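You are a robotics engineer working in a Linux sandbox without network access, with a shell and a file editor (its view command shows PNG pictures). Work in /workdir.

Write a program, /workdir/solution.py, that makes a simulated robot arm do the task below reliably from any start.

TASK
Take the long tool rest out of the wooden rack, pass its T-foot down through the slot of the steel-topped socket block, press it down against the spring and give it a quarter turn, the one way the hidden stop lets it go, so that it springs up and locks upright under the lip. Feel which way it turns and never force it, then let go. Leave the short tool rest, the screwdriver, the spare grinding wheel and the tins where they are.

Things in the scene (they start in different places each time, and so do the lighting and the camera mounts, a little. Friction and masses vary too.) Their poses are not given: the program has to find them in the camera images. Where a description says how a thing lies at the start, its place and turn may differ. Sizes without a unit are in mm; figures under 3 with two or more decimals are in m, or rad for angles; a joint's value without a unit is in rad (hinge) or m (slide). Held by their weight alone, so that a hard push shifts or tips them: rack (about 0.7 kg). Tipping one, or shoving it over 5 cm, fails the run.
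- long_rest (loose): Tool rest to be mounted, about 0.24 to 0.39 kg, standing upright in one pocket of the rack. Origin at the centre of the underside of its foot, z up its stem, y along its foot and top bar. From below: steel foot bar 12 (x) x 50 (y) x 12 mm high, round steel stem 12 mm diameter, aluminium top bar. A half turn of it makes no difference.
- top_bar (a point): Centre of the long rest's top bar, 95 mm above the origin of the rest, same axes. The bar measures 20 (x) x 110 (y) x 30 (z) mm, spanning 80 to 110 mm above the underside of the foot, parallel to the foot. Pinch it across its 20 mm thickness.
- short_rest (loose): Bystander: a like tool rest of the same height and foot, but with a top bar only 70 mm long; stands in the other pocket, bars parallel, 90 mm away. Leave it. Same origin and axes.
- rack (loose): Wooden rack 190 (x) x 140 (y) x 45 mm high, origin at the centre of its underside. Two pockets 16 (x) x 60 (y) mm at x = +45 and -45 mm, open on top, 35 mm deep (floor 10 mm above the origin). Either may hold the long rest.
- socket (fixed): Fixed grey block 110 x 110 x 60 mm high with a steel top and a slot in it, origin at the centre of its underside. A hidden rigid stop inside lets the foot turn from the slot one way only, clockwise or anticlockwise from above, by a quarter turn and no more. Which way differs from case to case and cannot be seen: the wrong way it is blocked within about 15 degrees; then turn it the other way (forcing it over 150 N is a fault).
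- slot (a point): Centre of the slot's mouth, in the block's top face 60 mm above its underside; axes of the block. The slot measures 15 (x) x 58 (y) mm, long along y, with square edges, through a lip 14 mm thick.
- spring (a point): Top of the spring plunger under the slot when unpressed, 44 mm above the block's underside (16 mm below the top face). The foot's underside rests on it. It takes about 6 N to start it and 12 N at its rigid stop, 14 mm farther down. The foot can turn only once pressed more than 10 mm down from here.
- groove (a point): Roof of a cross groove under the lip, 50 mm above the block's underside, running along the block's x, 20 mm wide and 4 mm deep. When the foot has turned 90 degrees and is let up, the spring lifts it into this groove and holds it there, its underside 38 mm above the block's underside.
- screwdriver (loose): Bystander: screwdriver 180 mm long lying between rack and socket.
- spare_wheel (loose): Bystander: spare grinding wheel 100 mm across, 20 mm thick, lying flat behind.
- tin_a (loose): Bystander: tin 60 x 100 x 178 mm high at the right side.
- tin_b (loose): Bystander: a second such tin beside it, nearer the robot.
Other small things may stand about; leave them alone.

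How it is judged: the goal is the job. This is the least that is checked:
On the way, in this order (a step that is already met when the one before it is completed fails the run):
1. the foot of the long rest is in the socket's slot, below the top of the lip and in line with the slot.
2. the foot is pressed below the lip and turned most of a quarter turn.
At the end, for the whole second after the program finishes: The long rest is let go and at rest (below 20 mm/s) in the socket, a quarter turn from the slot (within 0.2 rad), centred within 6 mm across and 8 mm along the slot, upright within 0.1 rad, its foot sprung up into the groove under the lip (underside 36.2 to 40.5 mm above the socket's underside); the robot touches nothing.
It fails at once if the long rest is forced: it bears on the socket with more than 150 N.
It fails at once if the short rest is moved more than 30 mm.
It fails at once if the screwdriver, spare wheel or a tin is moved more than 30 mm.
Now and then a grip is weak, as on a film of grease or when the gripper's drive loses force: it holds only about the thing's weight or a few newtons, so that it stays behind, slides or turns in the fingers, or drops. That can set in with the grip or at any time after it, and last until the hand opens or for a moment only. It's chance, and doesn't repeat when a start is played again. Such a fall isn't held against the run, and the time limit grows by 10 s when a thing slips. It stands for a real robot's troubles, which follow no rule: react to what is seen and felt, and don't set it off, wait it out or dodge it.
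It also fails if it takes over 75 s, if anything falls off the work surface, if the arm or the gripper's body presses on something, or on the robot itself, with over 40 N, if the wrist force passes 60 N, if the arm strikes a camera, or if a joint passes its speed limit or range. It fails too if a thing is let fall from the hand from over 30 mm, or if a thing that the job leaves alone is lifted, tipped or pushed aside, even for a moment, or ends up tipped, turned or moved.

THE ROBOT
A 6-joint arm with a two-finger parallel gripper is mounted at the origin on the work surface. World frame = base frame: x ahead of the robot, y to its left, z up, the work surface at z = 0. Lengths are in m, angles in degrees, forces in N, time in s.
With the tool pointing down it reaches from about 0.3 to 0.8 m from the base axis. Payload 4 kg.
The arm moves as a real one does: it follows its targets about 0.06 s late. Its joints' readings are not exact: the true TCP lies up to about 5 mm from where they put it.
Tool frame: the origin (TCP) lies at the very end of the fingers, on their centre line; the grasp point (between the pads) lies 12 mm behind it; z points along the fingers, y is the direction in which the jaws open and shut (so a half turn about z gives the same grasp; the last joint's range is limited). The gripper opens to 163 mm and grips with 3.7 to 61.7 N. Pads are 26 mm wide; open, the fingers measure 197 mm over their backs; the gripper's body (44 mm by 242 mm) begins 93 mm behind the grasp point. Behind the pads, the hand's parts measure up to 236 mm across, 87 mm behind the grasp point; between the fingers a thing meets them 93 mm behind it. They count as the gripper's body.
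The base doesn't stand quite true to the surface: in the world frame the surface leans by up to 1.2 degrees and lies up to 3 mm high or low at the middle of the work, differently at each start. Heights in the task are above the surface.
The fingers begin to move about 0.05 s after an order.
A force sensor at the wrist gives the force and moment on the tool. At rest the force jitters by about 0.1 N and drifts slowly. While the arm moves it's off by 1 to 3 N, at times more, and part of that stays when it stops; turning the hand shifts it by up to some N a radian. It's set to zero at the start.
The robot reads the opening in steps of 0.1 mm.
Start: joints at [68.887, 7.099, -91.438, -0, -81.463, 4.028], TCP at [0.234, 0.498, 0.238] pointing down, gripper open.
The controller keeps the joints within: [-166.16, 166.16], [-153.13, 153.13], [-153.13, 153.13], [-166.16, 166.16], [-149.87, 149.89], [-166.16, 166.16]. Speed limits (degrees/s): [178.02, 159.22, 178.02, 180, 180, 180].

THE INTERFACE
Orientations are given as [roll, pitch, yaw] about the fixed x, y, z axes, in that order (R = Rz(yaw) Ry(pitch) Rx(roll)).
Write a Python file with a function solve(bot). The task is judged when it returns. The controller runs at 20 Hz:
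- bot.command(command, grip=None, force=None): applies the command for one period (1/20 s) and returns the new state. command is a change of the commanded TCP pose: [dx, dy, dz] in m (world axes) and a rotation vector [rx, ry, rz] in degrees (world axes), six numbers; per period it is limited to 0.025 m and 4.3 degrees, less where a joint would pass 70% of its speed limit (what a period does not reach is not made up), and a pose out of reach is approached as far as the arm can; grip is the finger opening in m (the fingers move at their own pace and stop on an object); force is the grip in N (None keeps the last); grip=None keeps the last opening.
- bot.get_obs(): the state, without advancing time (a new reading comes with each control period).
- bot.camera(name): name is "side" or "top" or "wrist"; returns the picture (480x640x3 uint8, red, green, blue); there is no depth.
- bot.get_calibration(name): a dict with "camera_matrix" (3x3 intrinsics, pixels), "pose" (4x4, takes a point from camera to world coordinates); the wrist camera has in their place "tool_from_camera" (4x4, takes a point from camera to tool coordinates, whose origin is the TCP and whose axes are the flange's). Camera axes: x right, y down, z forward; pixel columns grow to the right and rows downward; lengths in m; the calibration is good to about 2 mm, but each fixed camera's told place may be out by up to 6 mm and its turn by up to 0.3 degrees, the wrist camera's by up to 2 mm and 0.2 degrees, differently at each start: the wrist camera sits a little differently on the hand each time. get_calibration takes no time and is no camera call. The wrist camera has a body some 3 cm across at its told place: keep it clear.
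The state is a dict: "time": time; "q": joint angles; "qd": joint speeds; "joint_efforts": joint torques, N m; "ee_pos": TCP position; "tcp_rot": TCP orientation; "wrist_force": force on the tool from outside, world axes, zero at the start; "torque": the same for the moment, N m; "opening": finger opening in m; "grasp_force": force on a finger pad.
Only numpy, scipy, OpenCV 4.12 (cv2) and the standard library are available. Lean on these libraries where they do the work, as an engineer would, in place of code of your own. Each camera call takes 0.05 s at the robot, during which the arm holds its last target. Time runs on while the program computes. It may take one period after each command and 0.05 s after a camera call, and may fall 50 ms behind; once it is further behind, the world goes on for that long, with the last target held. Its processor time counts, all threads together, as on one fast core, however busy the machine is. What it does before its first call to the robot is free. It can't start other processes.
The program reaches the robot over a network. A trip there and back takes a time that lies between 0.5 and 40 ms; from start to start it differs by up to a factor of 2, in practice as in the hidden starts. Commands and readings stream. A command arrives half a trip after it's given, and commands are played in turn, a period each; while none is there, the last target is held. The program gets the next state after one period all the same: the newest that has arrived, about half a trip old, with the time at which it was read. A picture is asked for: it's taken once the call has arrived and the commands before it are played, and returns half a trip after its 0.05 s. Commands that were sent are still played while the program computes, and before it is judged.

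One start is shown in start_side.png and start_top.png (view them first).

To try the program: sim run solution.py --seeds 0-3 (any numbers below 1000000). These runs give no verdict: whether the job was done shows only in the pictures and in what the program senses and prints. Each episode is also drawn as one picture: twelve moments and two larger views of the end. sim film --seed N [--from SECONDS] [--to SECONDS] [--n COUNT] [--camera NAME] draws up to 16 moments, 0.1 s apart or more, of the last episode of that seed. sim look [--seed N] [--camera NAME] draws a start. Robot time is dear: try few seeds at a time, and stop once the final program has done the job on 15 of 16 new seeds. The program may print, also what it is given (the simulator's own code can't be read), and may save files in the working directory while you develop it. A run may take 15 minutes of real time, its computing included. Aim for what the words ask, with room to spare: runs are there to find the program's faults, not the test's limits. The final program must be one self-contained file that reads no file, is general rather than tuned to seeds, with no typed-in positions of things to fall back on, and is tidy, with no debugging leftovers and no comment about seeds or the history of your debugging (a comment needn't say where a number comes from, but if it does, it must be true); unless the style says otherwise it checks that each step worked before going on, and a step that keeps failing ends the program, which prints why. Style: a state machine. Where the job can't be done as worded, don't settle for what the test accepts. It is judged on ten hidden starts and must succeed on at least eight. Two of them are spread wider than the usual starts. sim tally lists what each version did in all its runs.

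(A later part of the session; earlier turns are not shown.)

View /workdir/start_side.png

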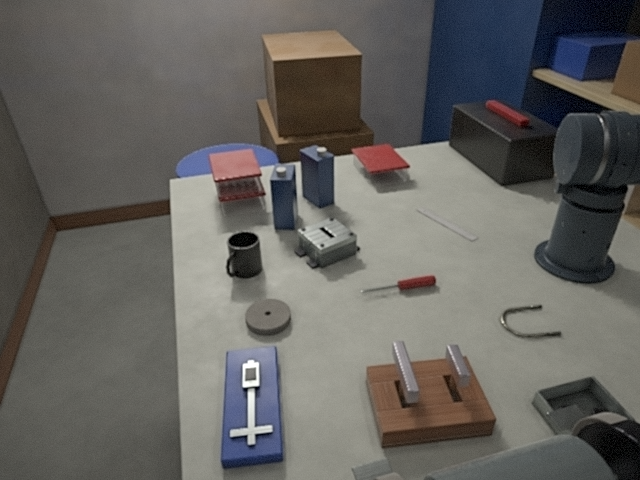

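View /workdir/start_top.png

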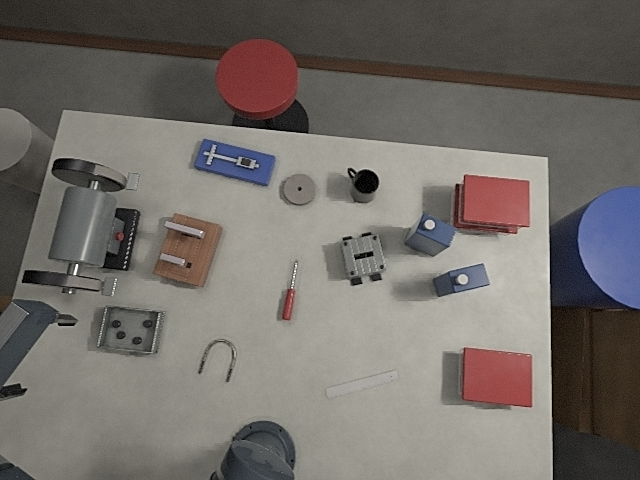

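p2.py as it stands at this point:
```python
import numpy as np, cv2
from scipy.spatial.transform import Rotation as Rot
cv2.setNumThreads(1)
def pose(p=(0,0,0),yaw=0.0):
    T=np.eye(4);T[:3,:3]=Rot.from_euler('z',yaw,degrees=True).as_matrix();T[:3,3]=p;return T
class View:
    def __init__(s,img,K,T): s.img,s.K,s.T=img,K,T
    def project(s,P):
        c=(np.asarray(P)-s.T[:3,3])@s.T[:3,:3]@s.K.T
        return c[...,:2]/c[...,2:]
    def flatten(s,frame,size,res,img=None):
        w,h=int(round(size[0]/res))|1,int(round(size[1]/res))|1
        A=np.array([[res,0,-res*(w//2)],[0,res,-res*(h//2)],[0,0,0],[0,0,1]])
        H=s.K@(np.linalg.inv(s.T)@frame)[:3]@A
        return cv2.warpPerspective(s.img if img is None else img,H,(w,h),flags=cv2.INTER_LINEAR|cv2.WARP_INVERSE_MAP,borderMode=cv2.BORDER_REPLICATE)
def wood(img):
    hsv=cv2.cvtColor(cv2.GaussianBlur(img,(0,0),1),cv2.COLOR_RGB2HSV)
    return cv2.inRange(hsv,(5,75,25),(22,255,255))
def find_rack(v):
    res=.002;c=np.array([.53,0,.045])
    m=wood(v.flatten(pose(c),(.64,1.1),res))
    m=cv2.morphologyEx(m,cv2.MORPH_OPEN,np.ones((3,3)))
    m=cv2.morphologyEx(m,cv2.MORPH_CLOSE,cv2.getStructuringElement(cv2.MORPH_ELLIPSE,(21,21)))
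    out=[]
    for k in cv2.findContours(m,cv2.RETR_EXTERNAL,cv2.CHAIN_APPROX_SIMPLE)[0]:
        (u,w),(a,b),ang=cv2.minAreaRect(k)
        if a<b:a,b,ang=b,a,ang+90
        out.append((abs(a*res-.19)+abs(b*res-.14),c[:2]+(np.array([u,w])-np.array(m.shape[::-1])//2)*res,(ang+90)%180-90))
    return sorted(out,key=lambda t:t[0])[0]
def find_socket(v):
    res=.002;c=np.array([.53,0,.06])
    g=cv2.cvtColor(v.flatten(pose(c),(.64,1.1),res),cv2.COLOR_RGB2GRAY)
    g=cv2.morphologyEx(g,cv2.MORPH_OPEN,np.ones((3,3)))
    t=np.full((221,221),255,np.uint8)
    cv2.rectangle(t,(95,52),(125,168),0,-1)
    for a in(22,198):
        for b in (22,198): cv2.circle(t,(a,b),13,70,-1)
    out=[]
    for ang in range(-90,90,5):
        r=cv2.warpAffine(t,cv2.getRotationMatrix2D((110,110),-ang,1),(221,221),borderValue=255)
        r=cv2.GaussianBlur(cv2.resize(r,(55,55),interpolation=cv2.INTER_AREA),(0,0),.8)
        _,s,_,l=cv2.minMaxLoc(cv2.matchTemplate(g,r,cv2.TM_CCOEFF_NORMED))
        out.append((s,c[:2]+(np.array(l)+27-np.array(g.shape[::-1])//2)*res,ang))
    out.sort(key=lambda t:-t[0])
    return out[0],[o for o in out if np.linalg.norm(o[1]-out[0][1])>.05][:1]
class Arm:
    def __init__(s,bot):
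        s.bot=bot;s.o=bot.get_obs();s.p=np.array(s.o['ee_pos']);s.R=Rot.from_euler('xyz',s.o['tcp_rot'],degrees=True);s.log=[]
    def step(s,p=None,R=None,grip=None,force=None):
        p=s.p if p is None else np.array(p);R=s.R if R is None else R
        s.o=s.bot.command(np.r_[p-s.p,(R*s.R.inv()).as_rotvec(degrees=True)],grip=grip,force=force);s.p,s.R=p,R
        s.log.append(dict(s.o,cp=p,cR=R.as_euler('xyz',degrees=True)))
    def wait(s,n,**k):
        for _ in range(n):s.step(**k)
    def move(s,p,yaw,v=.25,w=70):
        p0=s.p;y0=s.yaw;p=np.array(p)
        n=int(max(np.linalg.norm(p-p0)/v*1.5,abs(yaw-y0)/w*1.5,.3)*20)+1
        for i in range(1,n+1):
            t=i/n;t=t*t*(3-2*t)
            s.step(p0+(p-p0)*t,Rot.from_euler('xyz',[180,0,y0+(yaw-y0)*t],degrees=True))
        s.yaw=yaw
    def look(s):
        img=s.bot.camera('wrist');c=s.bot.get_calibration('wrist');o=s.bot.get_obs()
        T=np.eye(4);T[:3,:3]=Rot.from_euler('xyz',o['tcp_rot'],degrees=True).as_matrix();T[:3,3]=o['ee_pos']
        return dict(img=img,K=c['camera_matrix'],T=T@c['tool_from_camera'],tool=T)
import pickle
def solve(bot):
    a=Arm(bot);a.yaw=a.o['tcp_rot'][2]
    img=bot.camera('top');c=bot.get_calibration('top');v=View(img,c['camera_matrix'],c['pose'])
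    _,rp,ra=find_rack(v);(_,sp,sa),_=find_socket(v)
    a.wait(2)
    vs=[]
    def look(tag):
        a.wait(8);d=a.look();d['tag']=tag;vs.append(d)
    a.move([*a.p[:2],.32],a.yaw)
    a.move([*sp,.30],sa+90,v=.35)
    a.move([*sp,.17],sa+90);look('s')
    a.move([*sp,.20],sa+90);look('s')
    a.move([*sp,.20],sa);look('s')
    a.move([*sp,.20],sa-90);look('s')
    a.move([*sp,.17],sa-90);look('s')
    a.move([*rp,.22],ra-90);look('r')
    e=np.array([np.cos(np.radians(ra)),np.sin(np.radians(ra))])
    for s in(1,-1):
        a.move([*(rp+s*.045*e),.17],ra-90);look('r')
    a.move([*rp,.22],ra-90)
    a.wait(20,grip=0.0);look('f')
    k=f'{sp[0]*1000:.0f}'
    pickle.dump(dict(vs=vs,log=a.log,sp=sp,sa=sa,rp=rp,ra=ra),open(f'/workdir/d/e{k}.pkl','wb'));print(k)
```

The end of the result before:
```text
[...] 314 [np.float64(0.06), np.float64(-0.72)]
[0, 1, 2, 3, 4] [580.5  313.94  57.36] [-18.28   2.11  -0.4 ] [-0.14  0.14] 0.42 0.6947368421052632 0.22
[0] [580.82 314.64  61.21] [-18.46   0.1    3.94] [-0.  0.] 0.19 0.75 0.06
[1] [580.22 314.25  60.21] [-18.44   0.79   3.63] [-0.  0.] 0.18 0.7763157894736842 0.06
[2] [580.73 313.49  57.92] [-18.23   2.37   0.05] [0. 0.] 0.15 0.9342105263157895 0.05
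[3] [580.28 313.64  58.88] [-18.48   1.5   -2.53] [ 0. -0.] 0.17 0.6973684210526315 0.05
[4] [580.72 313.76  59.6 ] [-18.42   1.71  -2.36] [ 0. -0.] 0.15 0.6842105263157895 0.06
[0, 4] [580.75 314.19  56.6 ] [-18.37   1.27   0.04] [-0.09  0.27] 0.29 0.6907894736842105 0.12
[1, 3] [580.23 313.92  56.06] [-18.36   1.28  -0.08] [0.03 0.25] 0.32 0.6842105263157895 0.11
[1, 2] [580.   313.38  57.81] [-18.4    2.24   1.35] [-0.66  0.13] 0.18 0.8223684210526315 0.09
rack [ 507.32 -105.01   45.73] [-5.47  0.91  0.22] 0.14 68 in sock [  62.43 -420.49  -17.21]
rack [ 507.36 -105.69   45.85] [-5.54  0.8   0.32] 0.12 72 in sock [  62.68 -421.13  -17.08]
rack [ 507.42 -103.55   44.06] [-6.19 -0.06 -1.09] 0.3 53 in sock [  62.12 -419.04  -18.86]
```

```bash
cd /workdir; (cat base.py; sed -n '2,/^if __name/p' fit.py | head -n -1; cat <<'E'
import pickle
def solve(bot):
    a=Arm(bot);a.yaw=a.o['tcp_rot'][2]
    img=bot.camera('top');c=bot.get_calibration('top');v=View(img,c['camera_matrix'],c['pose'])
    _,rp,ra=find_rack(v);(_,sp,sa),_=find_socket(v)
    vs=[];cam=np.zeros(2);marks=[]
    def look(tag,n=8):
        a.wait(n);d=a.look();d['tag']=tag;d['T'][:3,3]+=d['tool'][:3,:2]@cam;vs.append(d);v=View(d['img'],d['K'],d['T']);v.tool=d['tool'];marks.append((len(a.log),tag));return v
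    def yw(T):return np.degrees(np.arctan2(T[1,0],T[0,0]))
    try:
        a.step(grip=.09)
        a.move([*a.p[:2],.32],a.yaw)
        a.move([*sp,.30],sa+90,v=.35)
        a.move([*sp,.16],sa+90);v1=look('s')
        a.move([*sp,.16],sa-90,w=80);v2=look('s')
        M=np.r_[outline(.015,.058,1,.005),outline(.1086,.1086)]
        S,cam,_,_=fit([v1,v2],pose([*sp,.06],sa),M,[.01,.01,.01,.015,.015,.1,.002,.002],(.008,.004,.002,.0015))
        a.move([*sp,.23],a.yaw)
        a.move([*rp,.23],ra-90);v=look('r')
        R,_,_,_=fit([v],pose([*rp,.045],ra),outline(.19,.14),[.01,.01,.01,.015,.015,.1,1e-6,1e-6],(.01,.006,.003,.0015))
        w=wood(v.img)
        s=min((1,-1),key=lambda s:v.flatten(R@pose([s*.045,0,.075]),(.012,.1),.001,w).mean())
        B=R@pose([s*.045,0,.075])
        a.move([*B[:2,3],.16],yw(B)-90);v=look('b')
        B2,_,r,_=fit([v],B,outline(.02,.11),[.005,.005,.002,1e-3,1e-3,.1,1e-6,1e-6],(.006,.003,.0015))
        print('S',S[:3,3],cam,'B',B[:3,3],B2[:3,3],yw(B),yw(B2));B=B2
        a.step(grip=.05)
        a.move(app(B,np.array([0,0,-.030])),yw(B)-90,v=.15);look('pre')
        a.wait(12,grip=0,force=40);look('g',1)
        a.move(a.p+[0,0,.125],a.yaw,v=.15);look('h',4)
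        a.move([*S[:2,3],a.p[2]],yw(S)-90)
        a.move(S[:3,3]+[0,0,.092],a.yaw,v=.15);look('h')
        f0=a.o['wrist_force'].copy()
        for i in range(70):
            a.step(a.p-[0,0,.00075])
            if a.o['wrist_force'][2]-f0[2]>19:break
        look('p',6)
        a.move(a.p+[0,0,.0025],a.yaw);look('p',6)
        for sg in(1,-1):
            t0=a.o['torque'][2]
            for i in range(40):
                a.yaw+=sg*.75;a.step(R=Rot.from_euler('xyz',[180,0,a.yaw],degrees=True))
                if abs(a.o['torque'][2]-t0)>.4:break
            look('t',6);a.move(a.p,yw(S)-90)
    finally:
        k=f'{sp[0]*1000:.0f}'
        pickle.dump(dict(vs=vs,log=a.log,marks=marks,S=S,B=B,R=R,cam=cam),open(f'/workdir/d/g{k}.pkl','wb'));print(k)
E
) > p3.py; sim run p3.py --seeds 3-4
cat > v5.py <<'E'
import pickle,sys,numpy as np
np.set_printoptions(precision=2,suppress=True,linewidth=200)
d=pickle.load(open(sys.argv[1],'rb'));m=dict(d['marks']);print(d['marks'])
i0=[i for i,t in d['marks'] if t=='h'][-1]
for i,o in enumerate(d['log']):
  if i>=i0-2 and (i%2==0):print(i,(o['cp']-d['S'][:3,3])[2].round(4)*1000,(o['ee_pos']-d['S'][:3,3])*1000,o['cR'][2].round(1),o['tcp_rot'][2].round(1),o['wrist_force'],o['torque'],o['opening'],round(o['grasp_force'],1))
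E
python3 v5.py d/g556.pkl
```

```text
seed 3: ran (29.12 s, 0.28 s of it while the program computed)
  peaks (forces smoothed over 0.04 s; joint_speed as a share of its limit): {'wrist_N': 29.32, 'joint_speed': 0.44}
  printed:
    S [ 0.55566005 -0.15245042  0.05574656] [9.95396907e-05 1.58643870e-04] B [0.53836654 0.07657889 0.11702765] [0.53956214 0.07923521 0.11197042] -36.34127063016993 -37.81745734479966
    556
seed 4: stopped at 13.42 s: the force at the wrist passed 60 N (13.42 s, 0.25 s of it while the program computed)
  peaks (forces smoothed over 0.04 s; joint_speed as a share of its limit): {'wrist_N': 71.5, 'joint_speed': 0.44}
  printed:
    S [0.58043368 0.31344318 0.05874539] [-4.60321391e-04  2.05569141e-05] B [ 0.55313781 -0.10388506  0.11918672] [ 0.55773559 -0.10832605  0.05885539] -5.821430597353391 -4.460460783993393
    582
seed 3 drawn, picture: /workdir/pics/film_18_3.png
seed 4 drawn, picture: /workdir/pics/film_18_4.png
2 run
[(99, 's'), (175, 's'), (224, 'r'), (242, 'b'), (267, 'pre'), (280, 'g'), (310, 'h'), (358, 'h'), (430, 'p'), (443, 'p'), (489, 't'), (526, 't')]
356 92.0 [-0.99  0.3  90.59] -85.6 -85.6 [-0.5  -0.84 -3.18] [ 0.01 -0.   -0.01] 0.01984 39.8
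358 91.2 [-0.78  0.23 91.34] -85.6 -85.6 [-0.3  -1.13 -3.2 ] [ 0.01  0.01 -0.  ] 0.01984 39.8
360 89.80000000000001 [ 0.05  0.07 91.37] -85.6 -85.6 [-0.47 -1.31 -3.01] [ 0.01 -0.01 -0.01] 0.01984 39.8
362 88.2 [ 0.99 -0.13 91.37] -85.6 -85.6 [-0.65 -1.14 -2.88] [ 0.01  0.   -0.  ] 0.01984 39.8
364 86.7 [ 1.91 -0.32 91.23] -85.6 -85.6 [-0.42 -0.89 -3.31] [ 0.01  0.   -0.01] 0.01984 39.8
366 85.2 [ 1.9  -0.31 89.49] -85.6 -85.6 [-0.72 -1.66 -3.05] [-0. -0.  0.] 0.01984 39.8
368 83.7 [ 0.94 -0.11 86.51] -85.6 -85.6 [-0.68 -1.35 -3.32] [ 0.01  0.01 -0.  ] 0.01984 39.8
370 82.19999999999999 [ 0.31  0.01 84.02] -85.6 -85.6 [-0.75 -1.3  -3.03] [ 0.  0. -0.] 0.01984 39.8
372 80.69999999999999 [ 0.21  0.03 82.3 ] -85.6 -85.6 [-0.1  -1.25 -3.14] [-0.    0.01 -0.  ] 0.01984 39.8
374 79.2 [ 0.21  0.03 80.82] -85.6 -85.6 [-0.17 -1.13 -3.03] [ 0.01 -0.01 -0.  ] 0.01984 39.8
376 77.7 [ 0.16  0.05 79.28] -85.6 -85.6 [-0.41 -1.14 -2.75] [ 0.01 -0.01 -0.  ] 0.01984 39.8
378 76.2 [ 0.11  0.05 77.71] -85.6 -85.6 [ 0.12 -1.55 -3.1 ] [ 0.01  0.   -0.01] 0.01984 39.8
380 74.7 [ 0.06  0.05 76.15] -85.6 -85.6 [-1.12 -1.   -2.73] [ 0.01  0.   -0.  ] 0.01984 39.8
382 73.2 [ 0.09  0.05 74.81] -85.6 -85.6 [-0.77 -1.1  -1.53] [-0.02  0.15 -0.01] 0.01984 39.8
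384 71.7 [-0.06  0.08 73.18] -85.6 -85.6 [-1.22 -1.35 -2.9 ] [-0.02  0.22 -0.02] 0.01984 39.8
386 70.2 [-0.08  0.09 71.48] -85.6 -85.6 [-1.33 -0.99 -2.9 ] [-0.01  0.13 -0.02] 0.01984 39.8
388 68.7 [-0.06  0.09 70.  ] -85.6 -85.6 [-1.57 -0.92 -3.17] [-0.01  0.17 -0.03] 0.01984 39.8
390 67.2 [-0.03  0.07 68.57] -85.6 -85.6 [-1.29 -1.29 -3.11] [-0.01  0.2  -0.02] 0.01984 39.8
392 65.69999999999999 [-0.01  0.07 67.09] -85.6 -85.6 [-1.11 -1.21 -2.87] [-0.01  0.19 -0.02] 0.01984 39.8
394 64.19999999999999 [ 0.01  0.07 65.6 ] -85.6 -85.6 [-1.02 -1.06 -3.35] [-0.01  0.19 -0.03] 0.01984 39.8
396 62.7 [ 0.03  0.07 64.1 ] -85.6 -85.6 [-1.93 -1.33 -3.  ] [-0.01  0.19 -0.02] 0.01984 39.8
398 61.199999999999996 [ 0.04  0.06 62.61] -85.6 -85.6 [-0.98 -1.32 -3.05] [-0.01  0.17 -0.02] 0.01984 39.8
400 59.7 [ 0.05  0.06 61.1 ] -85.6 -85.6 [-0.56 -1.12 -2.57] [-0.    0.15 -0.02] 0.01984 39.8
402 58.2 [ 0.07  0.06 59.62] -85.6 -85.6 [-0.95 -0.81 -3.01] [-0.    0.14 -0.01] 0.01984 39.8
404 56.7 [ 0.21  0.03 58.58] -85.6 -85.6 [-2.11 -0.22  3.89] [ 0.15  0.54 -0.04] 0.01984 39.7
406 55.199999999999996 [ 0.26  0.02 57.41] -85.6 -85.6 [-2.86  0.11  4.06] [ 0.19  0.7  -0.05] 0.01984 39.7
408 53.699999999999996 [ 0.25  0.03 55.7 ] -85.6 -85.6 [-2.82 -0.    4.05] [ 0.2   0.6  -0.03] 0.01984 39.7
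410 52.2 [ 0.26  0.02 53.99] -85.6 -85.6 [-2.53  0.35  5.15] [ 0.22  0.54 -0.02] 0.01984 39.7
412 50.7 [ 0.29  0.02 52.5 ] -85.6 -85.6 [-2.95  0.03  5.67] [ 0.25  0.56 -0.02] 0.01984 39.7
414 49.2 [ 0.32  0.   51.1 ] -85.6 -85.6 [-2.97  0.07  6.46] [ 0.27  0.6  -0.02] 0.01984 39.7
416 47.7 [ 0.38 -0.   49.7 ] -85.6 -85.6 [-2.41  0.19  7.46] [ 0.26  0.6  -0.01] 0.01984 39.7
418 46.199999999999996 [ 0.48 -0.02 48.3 ] -85.6 -85.6 [-2.81 -0.38  8.  ] [ 0.21  0.59 -0.01] 0.01984 39.7
420 44.699999999999996 [ 0.52 -0.03 46.89] -85.6 -85.6 [-3.05 -0.01  8.69] [ 0.24  0.64 -0.01] 0.01984 39.7
422 43.2 [ 0.54 -0.04 45.45] -85.6 -85.6 [-3.    0.33  8.22] [ 0.27  0.66 -0.  ] 0.01984 39.7
424 42.5 [ 0.82 -0.11 44.96] -85.6 -85.6 [-5.8   0.92 28.5 ] [0.46 1.38 0.01] 0.01984 39.7
426 42.5 [ 0.81 -0.11 44.96] -85.6 -85.6 [-6.    0.84 28.55] [0.47 1.39 0.  ] 0.01984 39.7
428 42.5 [ 0.81 -0.11 44.96] -85.6 -85.6 [-6.1   0.94 28.39] [0.46 1.39 0.01] 0.01984 39.7
430 42.6 [ 0.82 -0.1  44.96] -85.6 -85.6 [-6.13  0.99 28.47] [0.46 1.4  0.  ] 0.01984 39.7
432 43.5 [ 0.81 -0.11 44.96] -85.6 -85.6 [-5.99  0.75 28.38] [0.45 1.39 0.01] 0.01984 39.7
434 44.5 [ 0.82 -0.1  44.96] -85.6 -85.6 [-6.11  1.   28.62] [ 0.46  1.39 -0.  ] 0.01984 39.7
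436 45.0 [ 0.81 -0.11 44.96] -85.6 -85.6 [-5.88  0.87 28.38] [ 0.46  1.39 -0.  ] 0.01984 39.7
438 45.0 [ 0.79 -0.1  44.96] -85.6 -85.6 [-5.29  0.85 27.91] [0.43 1.26 0.01] 0.01984 39.7
440 45.0 [ 0.79 -0.1  44.96] -85.6 -85.6 [-5.37  0.65 28.15] [0.42 1.26 0.01] 0.01984 39.7
442 45.0 [ 0.79 -0.11 44.96] -85.6 -85.6 [-5.52  0.74 28.1 ] [0.43 1.27 0.01] 0.01984 39.7
444 45.0 [ 0.79 -0.1  44.96] -84.1 -85.2 [-5.11  0.31 27.95] [ 0.3   1.24 -0.04] 0.01984 39.7
446 45.0 [ 0.79 -0.12 44.96] -82.6 -83.8 [-4.78 -1.5  27.76] [-0.07  1.26 -0.04] 0.01984 39.7
448 45.0 [ 0.78 -0.15 44.96] -81.1 -82.3 [-5.36 -1.49 27.42] [-0.23  1.3  -0.05] 0.01984 39.7
450 45.0 [ 0.75 -0.28 44.96] -79.6 -80.8 [-5.31 -1.45 26.81] [-0.19  1.22 -0.05] 0.01984 39.7
452 45.0 [ 0.74 -0.34 44.96] -78.1 -79.3 [-5.77 -1.71 27.29] [-0.28  1.23 -0.05] 0.01984 39.7
454 45.0 [ 0.73 -0.37 44.96] -76.6 -77.8 [-5.38 -2.2  27.45] [-0.35  1.27 -0.05] 0.01984 39.7
456 45.0 [ 0.71 -0.4  44.96] -75.1 -76.3 [-5.65 -1.5  27.41] [-0.41  1.3  -0.05] 0.01984 39.7
458 45.0 [ 0.71 -0.43 44.96] -73.6 -74.8 [-6.12 -2.48 27.5 ] [-0.45  1.35 -0.04] 0.01984 39.7
460 45.0 [ 0.71 -0.43 44.94] -72.1 -73.3 [-3.92 -1.82 24.66] [-0.41  0.96 -0.05] 0.01984 39.8
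462 45.0 [ 0.7  -0.43 44.94] -70.6 -71.8 [-4.6  -2.31 25.38] [-0.45  1.03 -0.04] 0.01984 39.8
464 45.0 [ 0.7  -0.43 44.95] -69.1 -70.3 [-5.05 -1.98 25.6 ] [-0.49  1.09 -0.05] 0.01984 39.8
466 45.0 [ 0.7  -0.44 44.94] -67.6 -68.8 [-4.68 -2.72 25.65] [-0.51  1.16 -0.04] 0.01984 39.8
468 45.0 [ 0.69 -0.43 44.94] -66.1 -67.3 [-5.81 -2.78 25.8 ] [-0.54  1.22 -0.05] 0.01984 39.8
470 45.0 [ 0.69 -0.43 44.94] -64.6 -65.8 [-6.18 -2.68 26.58] [-0.57  1.27 -0.06] 0.01984 39.8
472 45.0 [ 0.69 -0.44 44.94] -63.1 -64.3 [-5.02 -3.3  26.47] [-0.59  1.32 -0.04] 0.01984 39.8
474 45.0 [ 0.68 -0.44 44.95] -61.6 -62.8 [-5.66 -3.33 26.6 ] [-0.61  1.38 -0.05] 0.01984 39.8
476 45.0 [ 0.68 -0.44 44.94] -60.1 -61.3 [-6.08 -2.83 26.84] [-0.62  1.43 -0.05] 0.01984 39.8
478 45.0 [ 0.67 -0.44 44.94] -58.6 -59.8 [-6.31 -2.34 26.69] [-0.64  1.46 -0.05] 0.01984 39.8
480 45.0 [ 0.68 -0.44 44.95] -57.1 -58.3 [-6.3  -3.12 26.53] [-0.67  1.5  -0.05] 0.01984 39.8
482 45.0 [ 0.67 -0.45 44.94] -55.6 -56.8 [-6.41 -2.83 26.89] [-0.68  1.55 -0.05] 0.01984 39.8
484 45.0 [ 0.67 -0.45 44.95] -55.6 -55.8 [-6.44 -3.2  26.91] [-0.7   1.57 -0.06] 0.01984 39.8
486 45.0 [ 0.67 -0.44 44.94] -55.6 -55.7 [-6.6  -3.23 26.92] [-0.7   1.56 -0.05] 0.01984 39.8
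488 45.0 [ 0.67 -0.44 44.94] -55.6 -55.7 [-6.62 -3.3  27.1 ] [-0.7   1.57 -0.06] 0.01984 39.8
490 45.0 [ 0.67 -0.43 44.94] -57.5 -56.0 [-6.33 -2.4  27.26] [-0.54  1.58  0.02] 0.01984 39.8
492 45.0 [ 0.68 -0.42 44.95] -62.4 -58.9 [-6.75 -0.04 27.15] [-0.11  1.48  0.02] 0.01984 39.8
494 45.0 [ 0.69 -0.42 44.94] -68.9 -64.2 [-5.5  -0.99 26.94] [-0.04  1.32  0.02] 0.01984 39.8
496 45.0 [ 0.7  -0.42 44.94] -75.7 -70.8 [-4.77 -2.13 25.01] [-0.06  1.09  0.02] 0.01984 39.8
498 45.0 [ 0.72 -0.42 44.95] -81.6 -77.4 [-3.49 -1.36 24.21] [-0.09  0.82  0.01] 0.01984 39.8
500 45.0 [ 0.74 -0.42 44.95] -85.1 -82.6 [-2.38 -0.59 24.47] [-0.11  0.57  0.  ] 0.01984 39.8
502 45.0 [ 0.74 -0.43 44.95] -86.4 -85.2 [-2.8  -0.87 24.14] [-0.12  0.45  0.02] 0.01984 39.8
504 45.0 [ 0.75 -0.42 44.95] -87.9 -86.8 [-1.76 -1.78 23.49] [-0.14  0.37  0.01] 0.01984 39.8
506 45.0 [ 0.75 -0.42 44.95] -89.4 -88.3 [-1.61 -0.95 23.38] [-0.14  0.31  0.02] 0.01984 39.8
508 45.0 [ 0.68 -0.41 44.92] -90.9 -89.8 [-5.68 -0.81 25.66] [-0.06  1.23  0.22] 0.01984 39.8
510 45.0 [ 0.4  -0.37 44.89] -92.4 -91.2 [-7.26 -0.88 25.28] [-0.04  1.75  0.25] 0.01984 39.9
512 45.0 [ 0.11 -0.3  44.86] -93.9 -92.7 [-7.22 -1.9  23.72] [-0.19  1.75  0.26] 0.01984 39.9
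514 45.0 [-0.17 -0.25 44.84] -95.4 -94.2 [-8.76 -0.99 23.79] [-0.06  2.22  0.27] 0.01984 40.0
516 45.0 [-0.46 -0.19 44.82] -96.9 -95.7 [-9.41 -0.51 22.93] [0.04 2.48 0.3 ] 0.01984 40.0
518 45.0 [-0.77 -0.12 44.81] -98.4 -97.2 [-11.67  -0.5   22.59] [0.25 2.95 0.35] 0.01984 40.0
520 45.0 [-0.74 -0.1  44.8 ] -99.1 -98.6 [-7.65  0.64 19.93] [0.45 2.06 0.6 ] 0.01984 40.2
522 45.0 [-0.72 -0.1  44.8 ] -99.1 -99.0 [-6.6   0.57 19.28] [0.51 1.93 0.67] 0.01984 40.2
524 45.0 [-0.72 -0.11 44.8 ] -99.1 -99.0 [-6.51  0.53 19.22] [0.51 1.91 0.68] 0.01984 40.2
526 45.0 [-0.72 -0.1  44.8 ] -98.4 -99.0 [-6.51  0.68 19.34] [0.51 1.92 0.67] 0.01984 40.2
528 45.0 [-0.74 -0.13 44.8 ] -93.8 -97.1 [-6.32 -1.97 18.77] [-0.22  2.09  0.07] 0.01984 40.0
530 45.0 [-0.19 -0.22 44.82] -88.3 -92.2 [-2.28 -2.23 16.79] [-0.09  0.48 -0.02] 0.01984 39.9
532 45.0 [ 0.16 -0.29 44.84] -85.6 -87.5 [-1.02 -2.28 15.65] [-0.1   0.18 -0.01] 0.01984 39.9
```

```bash
cd /workdir; cat > v6.py <<'E'
import pickle,cv2,numpy as np
d=pickle.load(open('d/g556.pkl','rb'));e=pickle.load(open('d/g580.pkl','rb')) if 0 else pickle.load(open('d/g582.pkl','rb'))
im=[d['vs'][i]['img'] for i in (0,3,5,6,7,9,10)]+[e['vs'][i]['img'] for i in (2,3)]
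cv2.imwrite('m.png',np.vstack([np.hstack(im[i:i+3]) for i in (0,3,6)])[...,::-1])
E
python3 v6.py
```

View /workdir/m.png

View /workdir/pics/film_18_3.png

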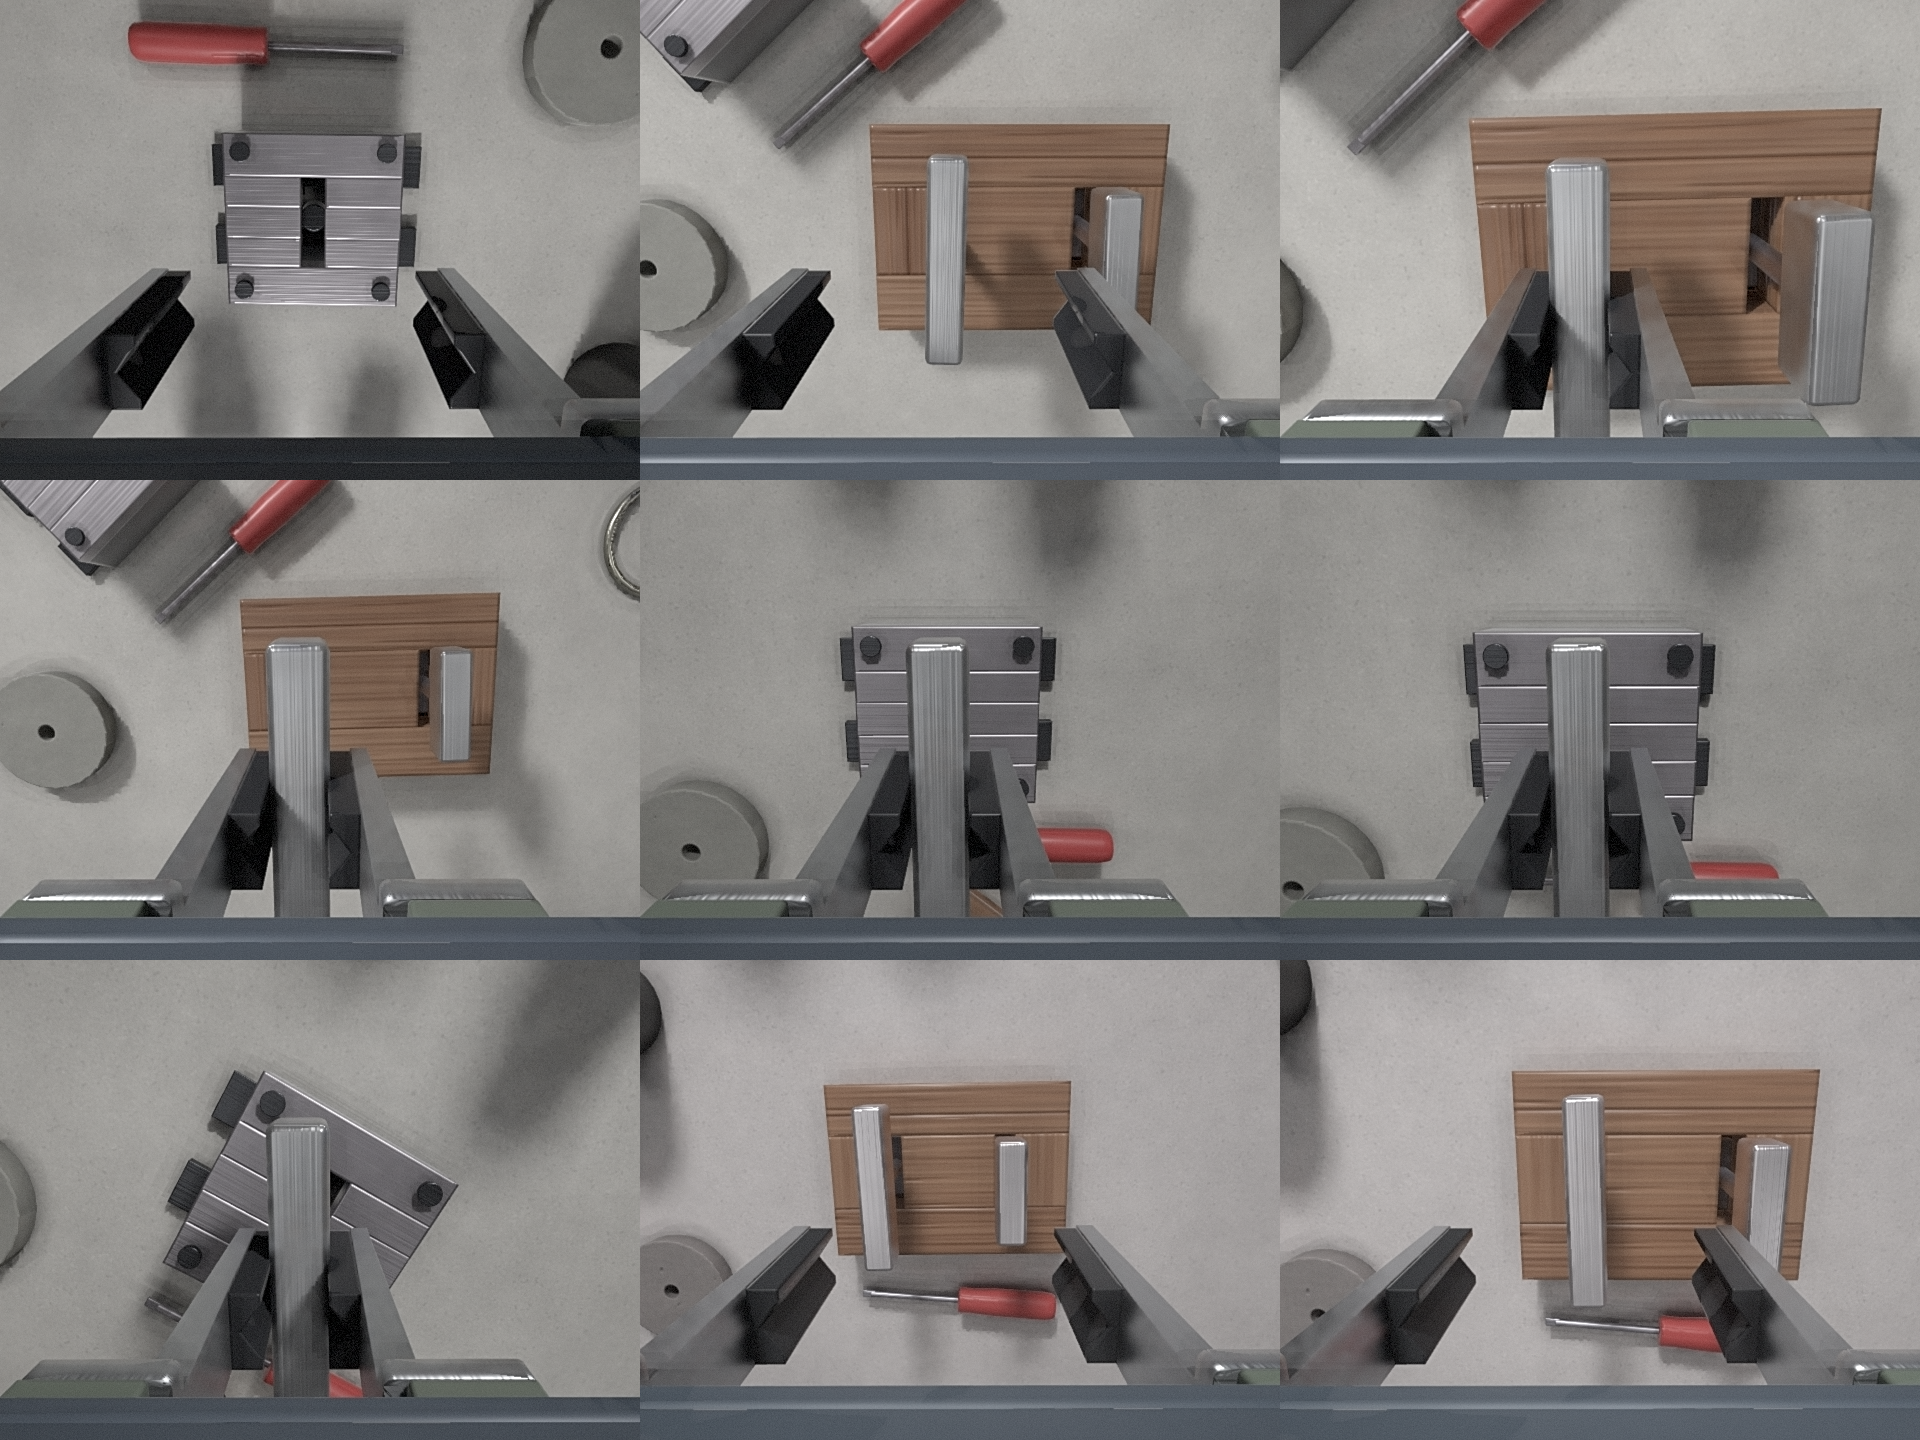

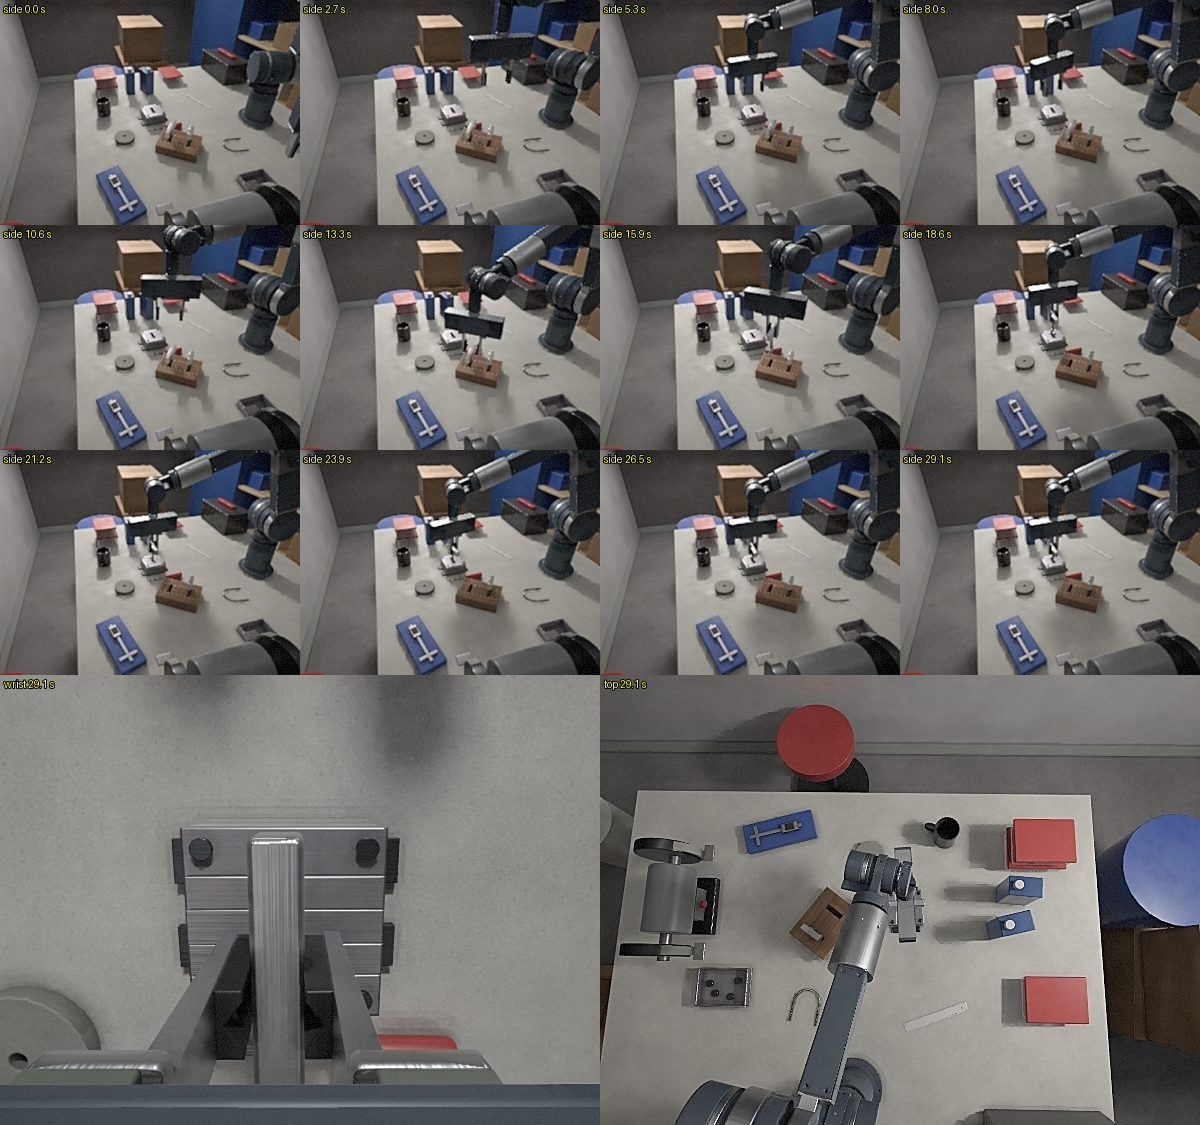

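```bash
cd /workdir; cat > v6.py <<'E'
import pickle,cv2,numpy as np
d=pickle.load(open('d/g556.pkl','rb'));e=pickle.load(open('d/g582.pkl','rb'));f=pickle.load(open('d/e432.pkl','rb'))
im=[d['vs'][i]['img'][125:440,258:342] for i in (3,5,6,7,10)]+[e['vs'][3]['img'][125:440,258:342],f['vs'][7]['img'][125:440,268:352]]
cv2.imwrite('m.png',cv2.resize(np.hstack(im)[...,::-1],None,fx=3.3,fy=3.3,interpolation=cv2.INTER_CUBIC))
np.set_printoptions(linewidth=250)
for i in im:
  p=i[80:100].mean((0,2)).astype(int);print(p[:26],p[55:80])
E
python3 v6.py
```

View /workdir/m.png

```text
[ 96  96 101  98  90  94  97  83  69  71  89  88  95  97 100  95  87  92  99  97 101 104  97  92  99 101] [170 171 164 141 145 174 156 158 146 122  91  87  96  98  99  98  99  98  98  98  99  99  99 100  99]
[107 107 107 105 104 104 108 108 115 132 119 114 119 120 136 171 180 184 186 181 184 186 186 188 186 178] [145 149 170 184 172 162 166 169 152 137 108 101 104 109 119 112 112 100 100 100 101 100 102 101 102]
[104  97  93  98 102 102  96  93 101 108  93  90  96  98 115 151 161 164 167 161 164 165 166 169 165 159] [127 129 150 166 153 142 144 147 129 119  87  75  79  80  92  93 101 101  99  98  99  99  98  99  98]
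[114 113 112 113 113 113 114 115 111  96  82  72  72  73  95 138 147 147 143 129 136 144 138 141 136 127] [105 107 122 146 124 114 117 120 110  92  71  68  68  71  81  87  99 102 101 101 103 102 103 102 103]
[115 115 115 115 114 116 114 116 113  94  83  78  77  82 107 148 148 148 142 129 139 143 139 141 136 128] [114 116 132 146 126 122 125 127 114 100  91  88  88  92 106 110 122  46  29  37  40  43  47  49  53]
[104 106 110 111 111 109 111 113 112 111 111 111 106 105 101 101 102 104 104 105 106 106 106 104 102 103] [146 149 168 152 158 170 147  95  87  89  96  94  93  94  99 104 103 102 101 101 102 102 101 102 103]
[92 91 92 93 93 92 92 91 91 91 90 90 90 90 90 89 87 87 87 88 87 87 88 88 87 86] [138 133 129 141 130 134 141 127 129 144 146 133 142  86  69  70  85  96  87  85  85  86  89  89  88]
```

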